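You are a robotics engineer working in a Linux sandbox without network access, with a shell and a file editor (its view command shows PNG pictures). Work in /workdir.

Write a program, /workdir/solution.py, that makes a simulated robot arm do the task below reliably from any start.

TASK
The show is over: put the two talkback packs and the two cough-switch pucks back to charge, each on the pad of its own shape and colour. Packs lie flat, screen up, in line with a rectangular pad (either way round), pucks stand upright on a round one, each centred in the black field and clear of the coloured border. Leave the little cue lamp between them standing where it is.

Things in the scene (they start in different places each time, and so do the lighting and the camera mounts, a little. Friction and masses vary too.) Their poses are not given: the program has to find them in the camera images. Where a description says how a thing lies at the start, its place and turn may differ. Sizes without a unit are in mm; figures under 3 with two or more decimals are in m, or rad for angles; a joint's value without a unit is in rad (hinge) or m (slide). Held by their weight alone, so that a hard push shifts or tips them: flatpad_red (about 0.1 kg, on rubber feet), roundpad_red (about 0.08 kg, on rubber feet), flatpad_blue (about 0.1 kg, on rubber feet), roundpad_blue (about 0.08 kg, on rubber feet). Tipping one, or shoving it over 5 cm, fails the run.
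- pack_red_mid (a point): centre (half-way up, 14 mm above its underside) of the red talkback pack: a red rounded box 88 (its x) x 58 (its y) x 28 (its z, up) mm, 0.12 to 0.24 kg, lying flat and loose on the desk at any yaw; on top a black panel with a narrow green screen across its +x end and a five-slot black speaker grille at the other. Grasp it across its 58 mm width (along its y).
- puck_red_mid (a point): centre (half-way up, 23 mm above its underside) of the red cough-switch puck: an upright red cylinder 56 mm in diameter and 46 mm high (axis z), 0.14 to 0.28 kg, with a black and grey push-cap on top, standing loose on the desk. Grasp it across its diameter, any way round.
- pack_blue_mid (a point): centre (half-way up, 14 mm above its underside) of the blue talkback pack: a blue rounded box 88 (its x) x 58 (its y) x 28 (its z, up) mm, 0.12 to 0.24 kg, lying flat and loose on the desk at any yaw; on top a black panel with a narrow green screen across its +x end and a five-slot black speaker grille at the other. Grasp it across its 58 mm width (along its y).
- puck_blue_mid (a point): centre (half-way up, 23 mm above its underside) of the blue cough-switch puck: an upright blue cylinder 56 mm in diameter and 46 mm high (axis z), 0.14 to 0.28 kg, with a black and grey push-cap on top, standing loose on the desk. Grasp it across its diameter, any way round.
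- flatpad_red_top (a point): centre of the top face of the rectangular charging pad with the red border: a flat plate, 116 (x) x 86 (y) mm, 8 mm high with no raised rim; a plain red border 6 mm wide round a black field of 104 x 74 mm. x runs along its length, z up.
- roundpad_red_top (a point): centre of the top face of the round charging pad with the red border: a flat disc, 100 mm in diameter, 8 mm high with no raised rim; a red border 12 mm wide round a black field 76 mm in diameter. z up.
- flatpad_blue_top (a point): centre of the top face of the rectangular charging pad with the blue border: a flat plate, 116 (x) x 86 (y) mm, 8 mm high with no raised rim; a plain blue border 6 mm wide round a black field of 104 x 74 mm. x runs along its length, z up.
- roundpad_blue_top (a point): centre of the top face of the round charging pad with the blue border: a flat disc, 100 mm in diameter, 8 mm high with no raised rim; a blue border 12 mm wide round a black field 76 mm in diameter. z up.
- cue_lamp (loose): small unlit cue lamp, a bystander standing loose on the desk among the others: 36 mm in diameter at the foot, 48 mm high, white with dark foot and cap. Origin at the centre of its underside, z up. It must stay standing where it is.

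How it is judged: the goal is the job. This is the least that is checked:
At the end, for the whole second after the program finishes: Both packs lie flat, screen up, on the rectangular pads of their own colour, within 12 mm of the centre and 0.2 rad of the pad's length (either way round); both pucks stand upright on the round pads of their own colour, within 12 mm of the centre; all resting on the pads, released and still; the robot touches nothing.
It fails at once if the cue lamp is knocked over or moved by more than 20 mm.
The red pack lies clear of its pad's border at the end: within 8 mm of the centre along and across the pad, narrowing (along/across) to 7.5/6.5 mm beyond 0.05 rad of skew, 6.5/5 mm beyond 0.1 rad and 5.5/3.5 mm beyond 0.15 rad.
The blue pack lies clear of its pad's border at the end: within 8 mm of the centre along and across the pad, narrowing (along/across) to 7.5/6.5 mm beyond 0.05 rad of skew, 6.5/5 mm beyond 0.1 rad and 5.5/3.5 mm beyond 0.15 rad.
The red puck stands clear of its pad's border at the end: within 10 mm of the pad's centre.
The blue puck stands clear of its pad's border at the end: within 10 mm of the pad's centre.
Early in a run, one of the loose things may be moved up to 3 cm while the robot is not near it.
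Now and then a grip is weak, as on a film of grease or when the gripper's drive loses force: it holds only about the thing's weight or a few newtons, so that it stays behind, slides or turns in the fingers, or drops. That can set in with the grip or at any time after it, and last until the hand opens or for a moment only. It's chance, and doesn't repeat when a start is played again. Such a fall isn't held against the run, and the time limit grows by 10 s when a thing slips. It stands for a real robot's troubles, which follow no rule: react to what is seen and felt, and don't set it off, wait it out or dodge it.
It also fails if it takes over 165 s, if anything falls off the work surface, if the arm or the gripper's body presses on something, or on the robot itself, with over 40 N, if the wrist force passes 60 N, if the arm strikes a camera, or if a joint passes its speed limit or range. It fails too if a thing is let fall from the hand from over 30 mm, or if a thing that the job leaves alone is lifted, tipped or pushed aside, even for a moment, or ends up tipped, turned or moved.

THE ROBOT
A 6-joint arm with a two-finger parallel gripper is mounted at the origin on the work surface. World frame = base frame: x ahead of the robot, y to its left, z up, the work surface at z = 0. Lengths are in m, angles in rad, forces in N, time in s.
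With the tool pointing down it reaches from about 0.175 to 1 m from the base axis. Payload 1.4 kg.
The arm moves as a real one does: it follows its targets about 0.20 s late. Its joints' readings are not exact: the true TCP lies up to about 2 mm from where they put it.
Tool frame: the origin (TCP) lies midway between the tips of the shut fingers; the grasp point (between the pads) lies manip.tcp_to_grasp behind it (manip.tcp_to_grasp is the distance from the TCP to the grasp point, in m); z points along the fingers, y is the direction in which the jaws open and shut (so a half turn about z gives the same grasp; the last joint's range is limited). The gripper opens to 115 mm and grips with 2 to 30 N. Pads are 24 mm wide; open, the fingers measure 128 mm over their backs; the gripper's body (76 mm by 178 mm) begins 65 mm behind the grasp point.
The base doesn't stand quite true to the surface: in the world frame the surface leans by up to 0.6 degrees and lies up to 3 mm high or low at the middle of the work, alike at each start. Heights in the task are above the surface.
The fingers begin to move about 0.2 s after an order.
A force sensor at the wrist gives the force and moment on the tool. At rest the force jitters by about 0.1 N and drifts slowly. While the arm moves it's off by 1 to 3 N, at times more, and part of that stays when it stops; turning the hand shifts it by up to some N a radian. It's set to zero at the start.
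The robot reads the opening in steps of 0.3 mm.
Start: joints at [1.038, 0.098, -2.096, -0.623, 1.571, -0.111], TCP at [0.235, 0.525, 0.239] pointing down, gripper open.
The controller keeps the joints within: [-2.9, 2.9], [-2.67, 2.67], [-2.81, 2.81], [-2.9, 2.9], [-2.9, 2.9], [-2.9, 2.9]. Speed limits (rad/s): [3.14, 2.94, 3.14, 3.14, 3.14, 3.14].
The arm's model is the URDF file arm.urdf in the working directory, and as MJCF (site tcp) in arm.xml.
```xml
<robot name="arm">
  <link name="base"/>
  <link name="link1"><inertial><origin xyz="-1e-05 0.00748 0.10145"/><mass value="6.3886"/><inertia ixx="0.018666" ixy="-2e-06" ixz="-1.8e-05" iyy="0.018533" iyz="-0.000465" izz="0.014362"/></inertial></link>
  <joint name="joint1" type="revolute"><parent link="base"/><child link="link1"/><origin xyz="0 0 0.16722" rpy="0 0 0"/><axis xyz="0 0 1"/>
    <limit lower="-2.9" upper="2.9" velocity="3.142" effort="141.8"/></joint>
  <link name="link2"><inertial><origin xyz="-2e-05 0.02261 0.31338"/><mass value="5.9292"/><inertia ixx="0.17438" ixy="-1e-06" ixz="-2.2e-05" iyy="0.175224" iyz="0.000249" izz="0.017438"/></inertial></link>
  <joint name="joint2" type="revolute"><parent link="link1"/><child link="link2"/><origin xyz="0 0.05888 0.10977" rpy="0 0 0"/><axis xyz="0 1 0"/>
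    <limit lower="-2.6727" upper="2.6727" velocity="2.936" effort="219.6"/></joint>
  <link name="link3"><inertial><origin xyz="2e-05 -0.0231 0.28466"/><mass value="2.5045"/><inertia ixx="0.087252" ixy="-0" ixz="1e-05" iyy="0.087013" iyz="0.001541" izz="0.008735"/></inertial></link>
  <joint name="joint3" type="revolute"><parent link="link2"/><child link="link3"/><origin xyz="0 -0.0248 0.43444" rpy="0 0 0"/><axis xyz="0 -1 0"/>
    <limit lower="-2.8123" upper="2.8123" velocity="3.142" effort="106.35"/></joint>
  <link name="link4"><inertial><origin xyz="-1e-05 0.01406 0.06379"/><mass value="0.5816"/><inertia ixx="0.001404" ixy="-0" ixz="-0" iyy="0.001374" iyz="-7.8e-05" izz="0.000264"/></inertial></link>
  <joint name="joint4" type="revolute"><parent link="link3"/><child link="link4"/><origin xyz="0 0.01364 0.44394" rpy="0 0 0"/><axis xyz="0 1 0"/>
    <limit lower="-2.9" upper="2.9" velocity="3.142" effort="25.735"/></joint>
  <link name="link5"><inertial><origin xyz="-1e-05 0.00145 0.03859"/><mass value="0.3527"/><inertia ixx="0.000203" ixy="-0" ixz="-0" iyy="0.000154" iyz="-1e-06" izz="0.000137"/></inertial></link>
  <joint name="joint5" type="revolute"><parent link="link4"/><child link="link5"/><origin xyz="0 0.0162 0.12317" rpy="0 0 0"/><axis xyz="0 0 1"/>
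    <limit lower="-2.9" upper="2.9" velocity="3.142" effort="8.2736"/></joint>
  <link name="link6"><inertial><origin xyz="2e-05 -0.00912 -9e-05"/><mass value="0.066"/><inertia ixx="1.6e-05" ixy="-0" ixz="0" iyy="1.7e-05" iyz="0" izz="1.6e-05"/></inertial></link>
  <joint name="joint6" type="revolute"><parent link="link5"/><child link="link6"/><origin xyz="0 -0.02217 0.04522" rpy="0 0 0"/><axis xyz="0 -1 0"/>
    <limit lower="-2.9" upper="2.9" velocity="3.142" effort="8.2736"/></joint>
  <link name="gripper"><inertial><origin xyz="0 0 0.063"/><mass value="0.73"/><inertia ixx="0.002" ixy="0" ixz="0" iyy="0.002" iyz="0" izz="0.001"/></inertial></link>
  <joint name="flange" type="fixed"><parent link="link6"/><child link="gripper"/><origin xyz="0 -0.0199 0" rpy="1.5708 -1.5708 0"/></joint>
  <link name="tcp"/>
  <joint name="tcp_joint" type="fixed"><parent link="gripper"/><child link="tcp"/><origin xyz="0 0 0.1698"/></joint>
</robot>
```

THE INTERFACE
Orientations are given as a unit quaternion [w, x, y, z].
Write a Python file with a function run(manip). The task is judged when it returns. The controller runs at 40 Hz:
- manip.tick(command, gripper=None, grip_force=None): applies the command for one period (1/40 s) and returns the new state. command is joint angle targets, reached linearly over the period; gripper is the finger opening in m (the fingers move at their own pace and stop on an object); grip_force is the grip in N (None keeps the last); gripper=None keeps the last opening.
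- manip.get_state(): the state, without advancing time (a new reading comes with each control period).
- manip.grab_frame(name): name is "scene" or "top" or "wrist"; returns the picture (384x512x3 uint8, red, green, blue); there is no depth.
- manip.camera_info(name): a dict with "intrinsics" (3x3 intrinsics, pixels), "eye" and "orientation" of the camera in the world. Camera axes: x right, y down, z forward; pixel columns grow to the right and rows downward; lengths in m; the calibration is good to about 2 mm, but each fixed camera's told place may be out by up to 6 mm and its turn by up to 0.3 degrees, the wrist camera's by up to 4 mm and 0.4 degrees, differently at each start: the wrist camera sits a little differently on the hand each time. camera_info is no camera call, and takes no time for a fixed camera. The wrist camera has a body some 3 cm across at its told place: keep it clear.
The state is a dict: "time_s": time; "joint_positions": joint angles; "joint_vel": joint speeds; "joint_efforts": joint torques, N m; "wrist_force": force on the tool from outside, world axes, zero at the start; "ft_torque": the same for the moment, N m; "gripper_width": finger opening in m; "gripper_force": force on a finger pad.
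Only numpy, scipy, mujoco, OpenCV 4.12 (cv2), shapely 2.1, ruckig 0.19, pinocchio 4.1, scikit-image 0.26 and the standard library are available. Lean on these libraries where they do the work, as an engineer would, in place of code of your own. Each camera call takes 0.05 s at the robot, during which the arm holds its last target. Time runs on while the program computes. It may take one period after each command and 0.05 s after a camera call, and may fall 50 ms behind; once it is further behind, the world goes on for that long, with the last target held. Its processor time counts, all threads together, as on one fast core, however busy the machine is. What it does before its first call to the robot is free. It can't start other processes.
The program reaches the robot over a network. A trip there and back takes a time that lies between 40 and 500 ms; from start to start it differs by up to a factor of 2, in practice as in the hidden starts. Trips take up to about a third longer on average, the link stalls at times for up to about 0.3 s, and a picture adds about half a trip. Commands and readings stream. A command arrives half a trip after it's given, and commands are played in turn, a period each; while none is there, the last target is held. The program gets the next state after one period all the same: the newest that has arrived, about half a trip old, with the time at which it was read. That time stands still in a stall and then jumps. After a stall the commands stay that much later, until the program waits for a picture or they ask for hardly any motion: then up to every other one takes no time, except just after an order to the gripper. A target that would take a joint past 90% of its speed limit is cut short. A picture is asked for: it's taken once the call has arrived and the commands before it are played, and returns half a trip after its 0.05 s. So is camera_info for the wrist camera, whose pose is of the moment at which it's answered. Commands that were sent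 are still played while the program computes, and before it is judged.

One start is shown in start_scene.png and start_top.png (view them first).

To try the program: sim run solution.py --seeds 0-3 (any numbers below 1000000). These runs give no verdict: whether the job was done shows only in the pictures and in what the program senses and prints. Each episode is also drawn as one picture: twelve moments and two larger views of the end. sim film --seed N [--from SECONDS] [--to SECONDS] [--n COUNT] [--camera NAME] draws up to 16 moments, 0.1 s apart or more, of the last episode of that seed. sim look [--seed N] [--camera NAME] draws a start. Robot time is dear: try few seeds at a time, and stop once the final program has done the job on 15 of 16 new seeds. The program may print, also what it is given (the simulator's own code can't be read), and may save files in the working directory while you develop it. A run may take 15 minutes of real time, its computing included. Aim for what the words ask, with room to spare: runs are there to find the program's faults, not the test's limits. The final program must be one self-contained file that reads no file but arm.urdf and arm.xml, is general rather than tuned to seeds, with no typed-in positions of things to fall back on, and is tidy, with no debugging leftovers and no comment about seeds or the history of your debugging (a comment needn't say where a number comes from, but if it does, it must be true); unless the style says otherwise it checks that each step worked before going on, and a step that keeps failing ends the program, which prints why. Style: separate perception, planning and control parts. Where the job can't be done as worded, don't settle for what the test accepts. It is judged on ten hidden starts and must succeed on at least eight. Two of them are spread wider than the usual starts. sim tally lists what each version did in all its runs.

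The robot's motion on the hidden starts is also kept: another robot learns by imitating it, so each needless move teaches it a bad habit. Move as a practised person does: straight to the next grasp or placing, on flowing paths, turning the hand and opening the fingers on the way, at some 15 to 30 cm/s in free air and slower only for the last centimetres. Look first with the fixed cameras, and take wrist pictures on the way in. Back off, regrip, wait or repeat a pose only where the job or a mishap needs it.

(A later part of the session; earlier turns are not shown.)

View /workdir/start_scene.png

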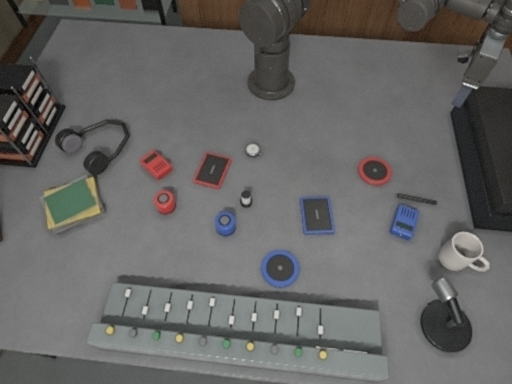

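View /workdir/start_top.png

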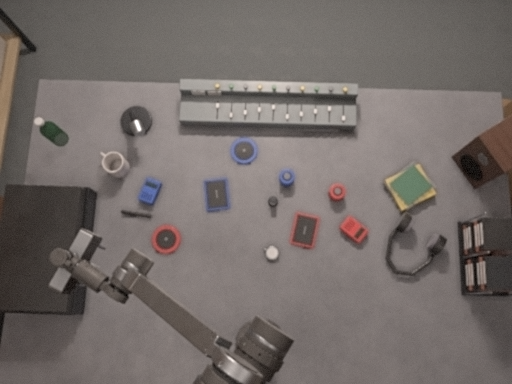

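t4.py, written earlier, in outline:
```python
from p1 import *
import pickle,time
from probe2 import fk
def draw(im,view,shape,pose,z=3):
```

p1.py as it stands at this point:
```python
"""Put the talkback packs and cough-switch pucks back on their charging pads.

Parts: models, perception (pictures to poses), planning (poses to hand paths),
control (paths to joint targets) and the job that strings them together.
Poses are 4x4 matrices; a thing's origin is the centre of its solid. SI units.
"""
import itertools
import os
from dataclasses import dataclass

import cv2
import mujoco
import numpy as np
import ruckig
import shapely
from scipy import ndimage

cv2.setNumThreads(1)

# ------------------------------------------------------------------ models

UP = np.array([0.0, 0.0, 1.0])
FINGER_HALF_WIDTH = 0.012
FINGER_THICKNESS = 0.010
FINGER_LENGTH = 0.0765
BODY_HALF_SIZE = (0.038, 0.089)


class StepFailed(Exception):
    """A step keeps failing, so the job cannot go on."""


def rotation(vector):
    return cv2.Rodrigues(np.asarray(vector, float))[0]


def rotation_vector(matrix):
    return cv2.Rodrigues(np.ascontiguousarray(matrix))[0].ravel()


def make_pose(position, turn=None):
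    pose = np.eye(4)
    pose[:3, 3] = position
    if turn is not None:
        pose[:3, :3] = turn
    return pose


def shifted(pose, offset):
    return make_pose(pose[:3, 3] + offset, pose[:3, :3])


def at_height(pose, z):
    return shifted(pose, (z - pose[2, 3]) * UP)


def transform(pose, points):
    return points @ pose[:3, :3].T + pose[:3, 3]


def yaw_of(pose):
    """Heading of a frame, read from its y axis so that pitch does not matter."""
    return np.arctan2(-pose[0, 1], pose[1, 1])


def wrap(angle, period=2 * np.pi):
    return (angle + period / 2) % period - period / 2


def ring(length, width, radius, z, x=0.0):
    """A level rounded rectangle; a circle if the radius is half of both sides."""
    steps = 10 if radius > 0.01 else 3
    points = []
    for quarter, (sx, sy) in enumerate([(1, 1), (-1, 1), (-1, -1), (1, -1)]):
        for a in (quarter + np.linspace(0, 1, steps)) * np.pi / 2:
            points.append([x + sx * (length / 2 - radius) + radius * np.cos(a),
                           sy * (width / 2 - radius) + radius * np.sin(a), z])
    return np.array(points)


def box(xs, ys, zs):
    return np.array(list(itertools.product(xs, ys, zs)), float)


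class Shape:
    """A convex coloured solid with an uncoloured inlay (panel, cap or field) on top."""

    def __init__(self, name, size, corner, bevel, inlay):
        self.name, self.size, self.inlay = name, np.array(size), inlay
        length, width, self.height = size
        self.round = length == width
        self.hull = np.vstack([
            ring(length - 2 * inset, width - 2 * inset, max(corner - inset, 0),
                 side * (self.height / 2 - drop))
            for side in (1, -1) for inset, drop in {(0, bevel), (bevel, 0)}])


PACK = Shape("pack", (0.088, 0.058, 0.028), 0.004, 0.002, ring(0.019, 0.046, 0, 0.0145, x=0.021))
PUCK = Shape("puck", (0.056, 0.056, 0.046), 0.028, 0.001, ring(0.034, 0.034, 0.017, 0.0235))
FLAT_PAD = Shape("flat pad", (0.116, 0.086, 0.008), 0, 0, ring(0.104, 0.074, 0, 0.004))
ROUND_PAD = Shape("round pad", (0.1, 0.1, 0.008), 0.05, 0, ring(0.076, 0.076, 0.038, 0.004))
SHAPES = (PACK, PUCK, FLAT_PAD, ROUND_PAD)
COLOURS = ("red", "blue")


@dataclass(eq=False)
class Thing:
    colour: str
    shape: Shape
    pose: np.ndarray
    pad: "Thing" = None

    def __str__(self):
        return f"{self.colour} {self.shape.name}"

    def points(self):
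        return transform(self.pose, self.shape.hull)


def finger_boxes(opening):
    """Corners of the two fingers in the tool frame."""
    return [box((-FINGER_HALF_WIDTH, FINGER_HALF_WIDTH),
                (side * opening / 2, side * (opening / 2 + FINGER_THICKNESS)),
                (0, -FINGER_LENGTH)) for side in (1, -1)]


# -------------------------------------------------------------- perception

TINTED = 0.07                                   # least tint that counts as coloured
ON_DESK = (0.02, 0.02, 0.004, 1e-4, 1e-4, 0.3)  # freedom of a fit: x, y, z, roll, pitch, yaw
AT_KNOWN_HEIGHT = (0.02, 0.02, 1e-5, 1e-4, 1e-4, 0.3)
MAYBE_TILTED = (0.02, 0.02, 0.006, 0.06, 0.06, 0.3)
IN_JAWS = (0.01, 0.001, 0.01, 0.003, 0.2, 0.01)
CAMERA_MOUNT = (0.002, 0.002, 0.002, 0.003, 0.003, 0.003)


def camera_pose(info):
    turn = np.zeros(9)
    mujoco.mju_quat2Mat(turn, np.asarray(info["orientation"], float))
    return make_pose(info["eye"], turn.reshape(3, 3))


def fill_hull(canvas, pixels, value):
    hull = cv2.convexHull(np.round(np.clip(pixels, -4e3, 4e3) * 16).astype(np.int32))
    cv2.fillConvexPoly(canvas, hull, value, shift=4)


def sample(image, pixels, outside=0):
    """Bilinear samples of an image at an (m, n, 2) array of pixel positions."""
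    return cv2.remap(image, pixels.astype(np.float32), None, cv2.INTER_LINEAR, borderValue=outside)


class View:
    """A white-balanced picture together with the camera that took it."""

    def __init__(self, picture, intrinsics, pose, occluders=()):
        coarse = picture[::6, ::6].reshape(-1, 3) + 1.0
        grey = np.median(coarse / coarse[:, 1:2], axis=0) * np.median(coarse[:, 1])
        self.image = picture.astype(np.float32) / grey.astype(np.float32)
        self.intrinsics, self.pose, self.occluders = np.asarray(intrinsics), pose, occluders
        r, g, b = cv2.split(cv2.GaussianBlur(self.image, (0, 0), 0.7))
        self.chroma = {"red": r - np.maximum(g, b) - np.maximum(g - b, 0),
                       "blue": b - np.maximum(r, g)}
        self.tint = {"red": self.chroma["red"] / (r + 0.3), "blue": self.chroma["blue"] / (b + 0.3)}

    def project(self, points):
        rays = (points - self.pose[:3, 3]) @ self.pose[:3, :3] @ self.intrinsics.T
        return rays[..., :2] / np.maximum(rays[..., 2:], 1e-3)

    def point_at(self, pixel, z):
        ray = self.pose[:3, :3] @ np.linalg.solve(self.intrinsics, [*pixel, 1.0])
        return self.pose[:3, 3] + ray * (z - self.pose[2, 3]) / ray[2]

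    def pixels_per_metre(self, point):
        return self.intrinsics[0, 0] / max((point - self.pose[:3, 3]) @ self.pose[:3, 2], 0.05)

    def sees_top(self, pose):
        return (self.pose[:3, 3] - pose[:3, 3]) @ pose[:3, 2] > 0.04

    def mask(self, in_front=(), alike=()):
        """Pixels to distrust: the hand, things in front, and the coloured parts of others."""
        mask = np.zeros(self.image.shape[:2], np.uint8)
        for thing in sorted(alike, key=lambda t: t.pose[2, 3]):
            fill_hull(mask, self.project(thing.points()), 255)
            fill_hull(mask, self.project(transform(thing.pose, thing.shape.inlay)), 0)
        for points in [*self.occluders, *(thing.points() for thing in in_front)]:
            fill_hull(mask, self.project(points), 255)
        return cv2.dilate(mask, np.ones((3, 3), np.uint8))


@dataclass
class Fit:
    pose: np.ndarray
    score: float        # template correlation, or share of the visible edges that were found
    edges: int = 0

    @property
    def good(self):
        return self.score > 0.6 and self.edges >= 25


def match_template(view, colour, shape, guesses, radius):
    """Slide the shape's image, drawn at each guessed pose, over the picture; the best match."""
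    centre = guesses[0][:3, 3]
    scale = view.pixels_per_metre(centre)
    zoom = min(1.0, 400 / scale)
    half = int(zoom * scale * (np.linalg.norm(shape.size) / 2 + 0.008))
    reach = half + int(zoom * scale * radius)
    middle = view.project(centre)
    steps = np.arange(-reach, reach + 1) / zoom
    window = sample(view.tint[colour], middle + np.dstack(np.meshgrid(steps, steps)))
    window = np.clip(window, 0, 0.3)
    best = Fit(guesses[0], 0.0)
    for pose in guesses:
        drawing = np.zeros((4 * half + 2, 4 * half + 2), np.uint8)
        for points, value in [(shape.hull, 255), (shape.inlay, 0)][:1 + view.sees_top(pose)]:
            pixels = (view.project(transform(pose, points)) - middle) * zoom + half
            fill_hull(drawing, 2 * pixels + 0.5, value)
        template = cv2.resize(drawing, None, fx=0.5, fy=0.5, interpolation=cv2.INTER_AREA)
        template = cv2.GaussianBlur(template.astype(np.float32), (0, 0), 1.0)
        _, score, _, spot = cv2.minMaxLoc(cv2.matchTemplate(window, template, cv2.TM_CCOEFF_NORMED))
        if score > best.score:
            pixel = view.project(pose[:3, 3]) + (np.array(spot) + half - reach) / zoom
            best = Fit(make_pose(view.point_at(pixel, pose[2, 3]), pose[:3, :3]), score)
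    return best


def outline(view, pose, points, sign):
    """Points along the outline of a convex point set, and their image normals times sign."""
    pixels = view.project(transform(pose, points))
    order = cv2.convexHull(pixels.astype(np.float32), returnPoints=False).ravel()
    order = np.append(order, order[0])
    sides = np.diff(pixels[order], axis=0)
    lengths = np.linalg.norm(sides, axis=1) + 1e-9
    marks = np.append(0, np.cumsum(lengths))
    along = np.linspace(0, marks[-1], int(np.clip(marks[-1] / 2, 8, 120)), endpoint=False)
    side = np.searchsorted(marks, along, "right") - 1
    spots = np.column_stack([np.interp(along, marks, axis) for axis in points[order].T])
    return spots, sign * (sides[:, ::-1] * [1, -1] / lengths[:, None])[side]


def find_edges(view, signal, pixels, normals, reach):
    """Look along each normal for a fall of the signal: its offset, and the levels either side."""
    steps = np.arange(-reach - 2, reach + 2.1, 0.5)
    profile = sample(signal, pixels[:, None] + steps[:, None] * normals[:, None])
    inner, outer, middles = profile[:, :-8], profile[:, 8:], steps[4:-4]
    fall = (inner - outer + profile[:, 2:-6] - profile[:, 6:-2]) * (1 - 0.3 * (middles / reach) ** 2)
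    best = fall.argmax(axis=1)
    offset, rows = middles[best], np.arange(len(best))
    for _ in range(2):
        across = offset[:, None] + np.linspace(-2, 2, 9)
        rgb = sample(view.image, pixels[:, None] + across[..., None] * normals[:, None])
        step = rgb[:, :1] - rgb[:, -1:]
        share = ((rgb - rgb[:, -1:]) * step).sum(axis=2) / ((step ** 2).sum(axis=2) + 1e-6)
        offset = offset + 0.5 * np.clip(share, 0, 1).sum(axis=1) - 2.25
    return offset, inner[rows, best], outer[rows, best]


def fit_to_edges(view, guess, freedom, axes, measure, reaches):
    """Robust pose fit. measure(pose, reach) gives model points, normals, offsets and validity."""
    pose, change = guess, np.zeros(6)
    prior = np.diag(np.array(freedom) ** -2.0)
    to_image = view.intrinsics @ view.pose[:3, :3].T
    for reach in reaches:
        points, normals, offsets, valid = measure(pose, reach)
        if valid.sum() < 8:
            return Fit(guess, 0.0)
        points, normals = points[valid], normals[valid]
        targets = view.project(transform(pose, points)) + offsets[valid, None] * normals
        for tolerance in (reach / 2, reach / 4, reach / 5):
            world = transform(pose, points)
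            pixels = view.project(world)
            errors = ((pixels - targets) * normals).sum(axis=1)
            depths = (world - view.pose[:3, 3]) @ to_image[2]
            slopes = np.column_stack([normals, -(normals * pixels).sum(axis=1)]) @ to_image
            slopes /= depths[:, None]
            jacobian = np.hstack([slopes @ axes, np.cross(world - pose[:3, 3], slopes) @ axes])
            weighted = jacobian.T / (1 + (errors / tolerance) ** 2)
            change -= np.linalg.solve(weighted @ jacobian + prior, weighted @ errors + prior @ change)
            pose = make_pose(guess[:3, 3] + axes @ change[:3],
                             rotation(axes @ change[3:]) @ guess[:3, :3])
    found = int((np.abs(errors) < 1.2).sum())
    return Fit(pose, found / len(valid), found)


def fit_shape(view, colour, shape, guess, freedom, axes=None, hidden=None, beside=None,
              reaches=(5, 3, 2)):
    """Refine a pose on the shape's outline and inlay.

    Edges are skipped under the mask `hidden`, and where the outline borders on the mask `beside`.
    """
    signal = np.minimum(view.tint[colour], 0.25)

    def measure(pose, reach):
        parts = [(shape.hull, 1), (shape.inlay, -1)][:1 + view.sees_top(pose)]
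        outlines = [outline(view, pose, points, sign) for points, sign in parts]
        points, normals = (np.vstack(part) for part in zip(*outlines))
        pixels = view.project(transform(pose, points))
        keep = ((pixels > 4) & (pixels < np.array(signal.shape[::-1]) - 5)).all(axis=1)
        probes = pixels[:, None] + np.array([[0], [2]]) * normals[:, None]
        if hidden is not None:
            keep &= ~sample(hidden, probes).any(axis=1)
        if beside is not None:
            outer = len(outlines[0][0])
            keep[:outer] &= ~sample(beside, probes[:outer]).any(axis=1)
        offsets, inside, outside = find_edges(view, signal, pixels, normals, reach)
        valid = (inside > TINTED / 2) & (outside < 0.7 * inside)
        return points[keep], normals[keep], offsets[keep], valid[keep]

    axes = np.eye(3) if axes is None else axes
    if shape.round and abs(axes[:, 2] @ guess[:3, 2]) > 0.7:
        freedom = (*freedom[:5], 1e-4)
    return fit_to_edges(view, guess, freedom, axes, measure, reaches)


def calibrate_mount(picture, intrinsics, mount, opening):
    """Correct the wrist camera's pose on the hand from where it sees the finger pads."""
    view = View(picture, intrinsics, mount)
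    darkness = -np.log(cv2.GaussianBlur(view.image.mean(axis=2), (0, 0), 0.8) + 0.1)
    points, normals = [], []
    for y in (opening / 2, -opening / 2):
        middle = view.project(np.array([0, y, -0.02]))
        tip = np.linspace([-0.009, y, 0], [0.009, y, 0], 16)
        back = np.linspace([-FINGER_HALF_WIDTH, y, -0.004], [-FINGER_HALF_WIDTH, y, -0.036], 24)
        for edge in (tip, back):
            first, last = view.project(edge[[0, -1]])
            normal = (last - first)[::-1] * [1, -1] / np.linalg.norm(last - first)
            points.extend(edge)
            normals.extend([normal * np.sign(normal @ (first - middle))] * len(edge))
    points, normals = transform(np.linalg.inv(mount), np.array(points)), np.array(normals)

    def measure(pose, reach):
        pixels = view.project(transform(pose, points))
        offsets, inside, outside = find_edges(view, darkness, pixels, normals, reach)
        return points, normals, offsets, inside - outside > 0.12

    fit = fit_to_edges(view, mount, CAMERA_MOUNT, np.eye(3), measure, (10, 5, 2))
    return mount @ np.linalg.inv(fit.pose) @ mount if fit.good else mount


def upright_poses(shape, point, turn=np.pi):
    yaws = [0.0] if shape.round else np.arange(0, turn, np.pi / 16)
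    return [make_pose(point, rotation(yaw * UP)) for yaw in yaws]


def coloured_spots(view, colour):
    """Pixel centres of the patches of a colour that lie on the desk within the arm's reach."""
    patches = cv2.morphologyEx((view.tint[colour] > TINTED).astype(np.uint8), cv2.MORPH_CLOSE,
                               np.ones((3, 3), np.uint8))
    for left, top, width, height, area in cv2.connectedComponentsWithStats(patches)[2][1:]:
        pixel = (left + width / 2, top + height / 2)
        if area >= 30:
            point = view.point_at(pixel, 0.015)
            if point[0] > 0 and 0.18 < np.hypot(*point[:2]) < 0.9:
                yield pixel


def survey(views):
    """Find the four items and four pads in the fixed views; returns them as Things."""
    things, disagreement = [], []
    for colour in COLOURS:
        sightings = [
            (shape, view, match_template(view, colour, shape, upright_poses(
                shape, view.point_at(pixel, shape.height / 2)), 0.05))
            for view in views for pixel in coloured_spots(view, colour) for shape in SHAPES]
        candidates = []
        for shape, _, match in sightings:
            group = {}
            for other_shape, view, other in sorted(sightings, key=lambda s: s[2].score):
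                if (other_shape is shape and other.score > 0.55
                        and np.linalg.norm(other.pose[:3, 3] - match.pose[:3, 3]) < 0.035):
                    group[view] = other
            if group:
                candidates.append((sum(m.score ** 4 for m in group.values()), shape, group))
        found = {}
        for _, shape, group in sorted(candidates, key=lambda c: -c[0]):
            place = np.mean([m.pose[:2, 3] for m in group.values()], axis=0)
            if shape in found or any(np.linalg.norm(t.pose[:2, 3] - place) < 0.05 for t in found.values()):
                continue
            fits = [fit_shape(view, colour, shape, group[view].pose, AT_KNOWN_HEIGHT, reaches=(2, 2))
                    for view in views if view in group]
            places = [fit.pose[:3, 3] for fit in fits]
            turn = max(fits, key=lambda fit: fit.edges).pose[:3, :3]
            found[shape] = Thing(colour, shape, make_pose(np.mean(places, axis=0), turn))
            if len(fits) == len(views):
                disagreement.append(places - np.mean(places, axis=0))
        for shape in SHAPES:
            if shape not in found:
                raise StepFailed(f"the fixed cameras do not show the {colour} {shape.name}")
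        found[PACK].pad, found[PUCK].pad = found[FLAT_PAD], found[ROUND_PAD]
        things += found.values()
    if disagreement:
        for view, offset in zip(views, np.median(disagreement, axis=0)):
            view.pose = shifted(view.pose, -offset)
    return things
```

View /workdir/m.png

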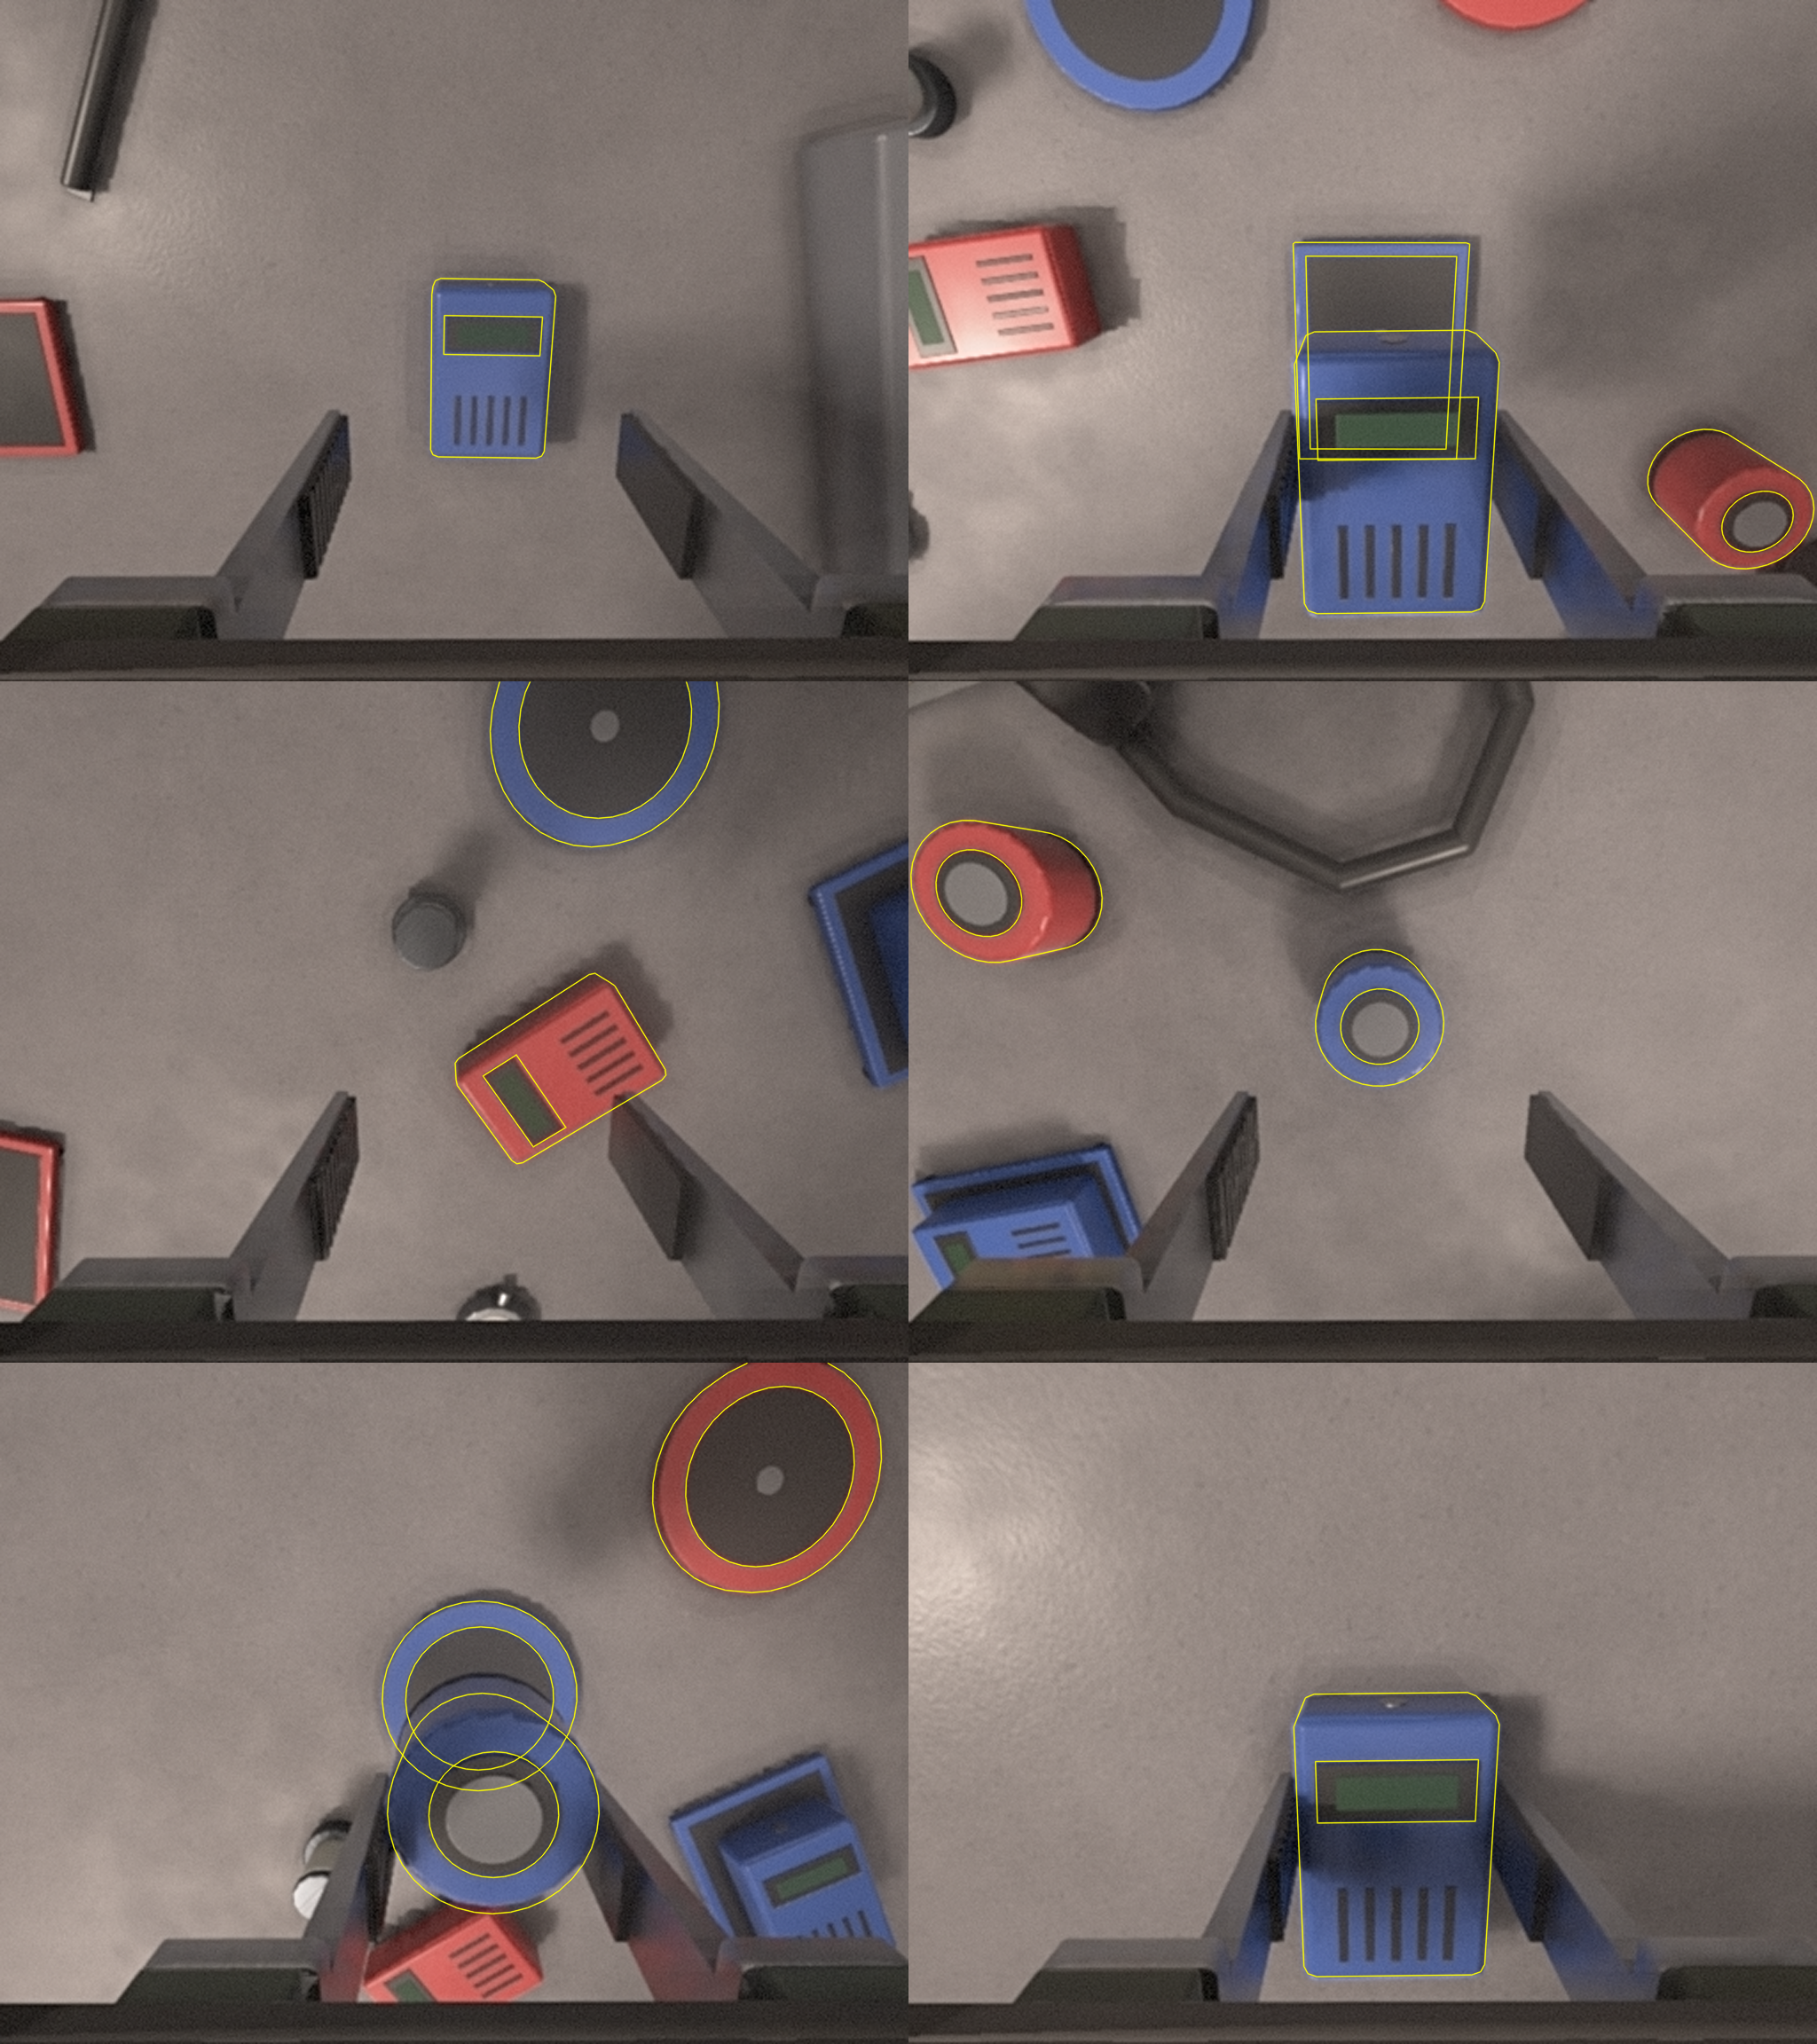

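```bash
cd /workdir; python - <<'E'
s=open('p1.py').read()
s=s.replace("signal = np.minimum(view.tint[colour], 0.25)","signal = np.tanh(np.maximum(view.tint[colour], 0) / (2 * TINTED))")
s=s.replace("valid = (inside > TINTED / 2) & (outside < 0.7 * inside)","valid = inside - outside > 0.2")
s=s.replace("tip = np.linspace([-0.009, y, 0], [0.009, y, 0], 16)","tip = np.linspace([-0.009, y, -0.001], [0.009, y, -0.001], 16)")
s=s.replace("back = np.linspace([-FINGER_HALF_WIDTH, y, -0.004], [-FINGER_HALF_WIDTH, y, -0.036], 24)","back = np.linspace([-0.011, y, -0.004], [-0.011, y, -0.036], 24)")
s=s.replace("mount if fit.good else mount","mount if fit.score > 0.45 else mount")
s=s.replace("ring(0.034, 0.034, 0.017, 0.0235)","ring(0.0336, 0.0336, 0.0168, 0.0235)")
s=s.replace('"""Pixel centres of the patches of a colour that lie on the desk within the arm\'s reach."""','"""Centre pixel and extent in metres of each patch of a colour within the arm\'s reach."""')
s=s.replace("                yield pixel\n","                yield pixel, max(width, height) / view.pixels_per_metre(point)\n")
s=s.replace("""shape.height / 2)), 0.05))
            for view in views for pixel in coloured_spots(view, colour) for shape in SHAPES]""","""shape.height / 2)), 0.012 + abs(extent - shape.size[0]) / 2))
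            for view in views for pixel, extent in coloured_spots(view, colour)
            for shape in SHAPES if extent > 0.65 * shape.size[0]]""")
s+='''

class DeskMap:
    """Where the desk is not bare, apart from the items and pads: clutter and the cue lamp."""

    CELL = 0.004
    XS, YS = np.arange(0.1, 0.9, CELL), np.arange(-0.7, 0.7, CELL)
    LEVELS = np.arange(0.015, 0.11, 0.015)

    def __init__(self, views, things):
        shades = [self._relative_shade(view) for view in views]
        known = [view.mask(things) > 0 for view in views]
        oddness = [self._oddness(*parts) for parts in zip(views, shades, known)]
        self.solid = np.array([
            np.min([self._layer(view, odd, z) for view, odd in zip(views, oddness)], axis=0)
            for z in self.LEVELS])
        for level in range(3, len(self.LEVELS)):
            support = cv2.dilate(self.solid[level - 1], np.ones((3, 3), np.uint8))
            self.solid[level] = np.minimum(self.solid[level], support)
        self.lamp = self._find_lamp(views, shades, known, things)

    def _layer(self, view, image, z):
        """The image as it falls on the level plane at height z, on the map's grid."""
        plane = np.array([[0, self.CELL, self.XS[0]], [self.CELL, 0, self.YS[0]], [0, 0, z]])
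        plane[:, 2] -= view.pose[:3, 3]
        return cv2.warpPerspective(image, view.intrinsics @ view.pose[:3, :3].T @ plane,
                                   (len(self.YS), len(self.XS)),
                                   flags=cv2.WARP_INVERSE_MAP | cv2.INTER_LINEAR)

    @staticmethod
    def _relative_shade(view):
        """Log brightness relative to the surrounding desk."""
        grey = cv2.GaussianBlur(view.image.mean(axis=2), (0, 0), 0.6) + 0.05
        desk = cv2.medianBlur(cv2.convertScaleAbs(grey, alpha=100), 61)
        return np.log(grey * 100 / desk)

    @staticmethod
    def _oddness(view, shade, known):
        """0 for bare desk, 1 for what is surely something else; shadows fall in between."""
        r, g, b = cv2.split(cv2.GaussianBlur(view.image, (0, 0), 1.0))
        saturation = (np.abs(r - g) + np.abs(b - g)) / (g + 0.3)
        contrast = cv2.morphologyEx(shade, cv2.MORPH_TOPHAT, np.ones((5, 5), np.uint8))
        odd = np.max([(-shade - 0.25) / 0.4, (np.minimum(shade, contrast) - 0.08) / 0.15,
                      (saturation - 0.12) / 0.1], axis=0)
        odd[cv2.dilate(known.astype(np.uint8), np.ones((3, 3), np.uint8)) > 0] = 0
        disc = cv2.getStructuringElement(cv2.MORPH_ELLIPSE, (15, 15))
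        return cv2.morphologyEx(np.clip(odd, 0, 1), cv2.MORPH_CLOSE, disc)

    def _find_lamp(self, views, shades, known, things):
        """The spot among the things where both views show a lone, lamp-sized dark object."""
        radii = np.hypot(*np.mgrid[-12:13, -12:13]) * self.CELL
        core, around = radii < LAMP_RADIUS, (radii > 0.034) & (radii < 0.048)
        core, around = (np.float32(k / k.sum()) for k in (core, around))
        inside, outside = [], []
        for view, shade, mask in zip(views, shades, known):
            relief = cv2.morphologyEx(shade, cv2.MORPH_GRADIENT, np.ones((3, 3), np.uint8))
            relief = np.minimum(relief + np.maximum(-shade, 0), 0.8)
            relief[cv2.dilate(mask.astype(np.uint8), np.ones((3, 3), np.uint8)) > 0] = 0.1
            layers = [self._layer(view, relief, z) for z in (0.004, LAMP_HEIGHT / 2, LAMP_HEIGHT - 0.008)]
            inside.append(cv2.filter2D(np.mean(layers, axis=0), -1, core))
            outside.append(cv2.filter2D(layers[1], -1, around))
        score = np.sqrt(np.maximum(np.prod(inside, axis=0), 0)) - 1.5 * np.mean(outside, axis=0)
        among = shapely.MultiPoint([t.pose[:2, 3] for t in things]).convex_hull.buffer(0.06)
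        score[~shapely.contains_xy(among, self.XS[:, None], self.YS)] = -1
        self.score=score
        row, column = np.unravel_index(score.argmax(), score.shape)
        return np.array([self.XS[row], self.YS[column]])
'''
s=s.replace("BODY_HALF_SIZE = (0.038, 0.089)\n","BODY_HALF_SIZE = (0.038, 0.089)\nLAMP_RADIUS, LAMP_HEIGHT = 0.018, 0.048\n")
open('p1.py','w').write(s)
E
python t4.py; cat > t5.py <<'E'
from t4 import *
I=[]
for k in range(14):
    d,V,m0,m=load(k);T=survey(V);t=time.time();M=DeskMap(V,T);t=time.time()-t
    im=np.clip(M._layer(V[0],V[0].image,0.04)[...,::-1]*110,0,255).astype(np.uint8).copy()
    h=(M.solid>0.5)*M.LEVELS[:,None,None];h=h.max(0)
    col=cv2.applyColorMap(np.uint8(h/0.105*255),cv2.COLORMAP_JET);im[h>0]=(im[h>0]*.5+col[h>0]*.5)
    c=(int((M.lamp[1]+.7)/.004),int((M.lamp[0]-.1)/.004));cv2.circle(im,c,10,(0,255,255))
    s=M.score.copy();cv2.circle(s,c,12,-1,-1);print(k,round(t,2),M.lamp,M.score.max(),s.max())
    I.append(cv2.resize(im,None,fx=1.8,fy=1.8))
I.append(I[0]*0)
cv2.imwrite('m2.png',np.vstack([np.hstack(I[i:i+3]) for i in range(0,15,3)]))
E
python t5.py
```

View /workdir/m2.png

```text
0 0.42 [ 2.02 -0.84 -0.55 -0.07  0.03  0.09] [-4.54 -0.56  0.  ] [ 4.46  0.08 -0.74 -0.34]
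1 0.42 [ 0.39  2.32  0.84 -0.09  0.02  0.04] [ 5.36 -5.93  0.  ] [ 2.65  0.03 -0.79 -0.46]
2 0.4 [ 1.89 -0.64 -0.27  0.1   0.02 -0.09] [-3.39  2.37 -0.  ] [ 3.9   0.05 -0.77 -0.48]
3 0.37 [-1.37 -0.3   1.85 -0.04  0.    0.07] [ 1.42  2.87 -0.  ] [ 3.27  0.03 -0.77 -0.59]
4 0.36 [-1.92 -0.33 -2.69 -0.07 -0.05  0.1 ] [0.58 0.64 0.  ] [ 5.07  0.03 -0.73 -0.42]
5 0.34 [-3.69 -0.98 -1.32  0.07 -0.08 -0.04] [ 1.68 -0.98  0.  ] [ 2.96  0.02 -0.76 -0.47]
6 0.42 [-1.02 -1.31  2.97 -0.03  0.02  0.11] [2.67 2.08 0.  ] [ 2.61  0.03 -0.76 -0.5 ]
7 0.33 [-1.12  0.8   1.26 -0.04  0.    0.05] [-1.71  2.29  0.  ] [ 4.07  0.04 -0.8  -0.5 ]
8 0.29 [-0.1   1.22  1.18  0.09  0.01 -0.12] [3.98 0.46 0.  ] [ 5.37  0.01 -0.76 -0.46]
9 0.36 [-1.06 -1.67  1.25  0.06 -0.01  0.02] [-3.78  1.93  0.  ] [ 3.06  0.04 -0.75 -0.54]
10 0.31 [ 1.09  2.1  -1.7  -0.13  0.01  0.07] [3.02 1.74 0.  ] [ 3.42  0.04 -0.78 -0.46]
11 0.25 [ 1.97 -1.25 -0.9   0.1   0.02 -0.06] [ 3.04 -1.66  0.  ] [ 2.85  0.03 -0.7  -0.48]
12 0.25 [-2.35  0.2   2.67 -0.01 -0.01  0.01] [ 2.53 -2.12  0.  ] [ 2.68  0.02 -0.77 -0.62]
13 0.36 [-0.91 -2.02  1.98  0.11 -0.01 -0.03] [-3.01 -1.4   0.  ] [ 1.66  0.01 -0.76 -0.54]
[-0.44 -0.19  0.47  0.   -0.    0.02] [1.67 1.31 1.66 0.08 0.03 0.07]
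0 blue pack [622.24 261.11  10.43] [ 0.64 -4.85 -3.57] -0.035 0.81 160 0.024
  inhand [-10.15   0.17  -0.24] [0.04 0.02 1.  ]
2 held pack [ 494.05 -191.57  110.24] [-127.55 -457.53   96.24] -0.865 0.81 170 0.006
2 blue flat pad [ 501.13 -189.65    2.19] [ 0.78 -7.77 -1.81] 0.016 0.74 79 0.006
2 red puck [ 518.6  -383.13   20.48] [ -0.44 -12.25  -2.52] 0.0 0.87 145 0.005
4 red pack [443.48  -3.73  13.9 ] [ -9.47 -24.78  -0.1 ] 0.008 0.71 129 0.025
4 blue round pad [600.43 -18.11   2.29] [ 0.97 -7.83 -1.71] 0.0 0.98 140 0.007
5 blue puck [ 349.68 -369.98   21.6 ] [ 0.47 -7.76 -1.4 ] -0.0 0.92 170 0.006
5 red puck [ 521.16 -380.48   21.08] [ 2.12 -9.6  -1.92] -0.0 0.98 178 0.005
  inhand [12.28  0.28 -6.96] [-0.02  0.    1.  ]
7 held puck [606.21 -12.42 116.96] [256.99 349.79  93.96] -0.0 0.88 171 0.006
7 blue round pad [600.55 -17.16   2.  ] [ 1.09 -6.88 -2.  ] -0.0 0.91 126 0.005
7 red round pad [ 704.45 -147.62    1.76] [ 2.25 -8.43 -2.24] 0.0 0.98 216 0.006
  inhand [-9.65  0.12 -0.56] [0.   0.02 1.  ]
1 held pack [613.66 261.87   8.83] [-7.94 -4.09 -5.17] -0.012 0.87 183 0.006
0 0.07 [0.44 0.12] 0.52232087 0.16651444
1 0.07 [0.52 0.06] 0.39917377 0.23352188
2 0.06 [ 0.46 -0.13] 0.5321469 0.2525697
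3 0.06 [0.5 0.1] 0.591866 0.18282746
4 0.06 [0.51 0.06] 0.5029824 0.1703543
5 0.07 [ 0.52 -0.03] 0.5793849 0.30951798
6 0.07 [ 0.58 -0.01] 0.5534746 0.19452131
7 0.06 [0.52 0.04] 0.58059436 0.124070555
8 0.06 [ 0.48 -0.03] 0.5342305 0.2581292
9 0.07 [ 0.55 -0.02] 0.44597006 0.07121855
10 0.07 [ 0.57 -0.02] 0.4416137 0.20176718
11 0.06 [0.52 0.15] 0.561228 0.23577124
12 0.06 [ 0.59 -0.04] 0.5855186 0.30621308
13 0.08 [0.6  0.05] 0.4667733 0.19168226
```

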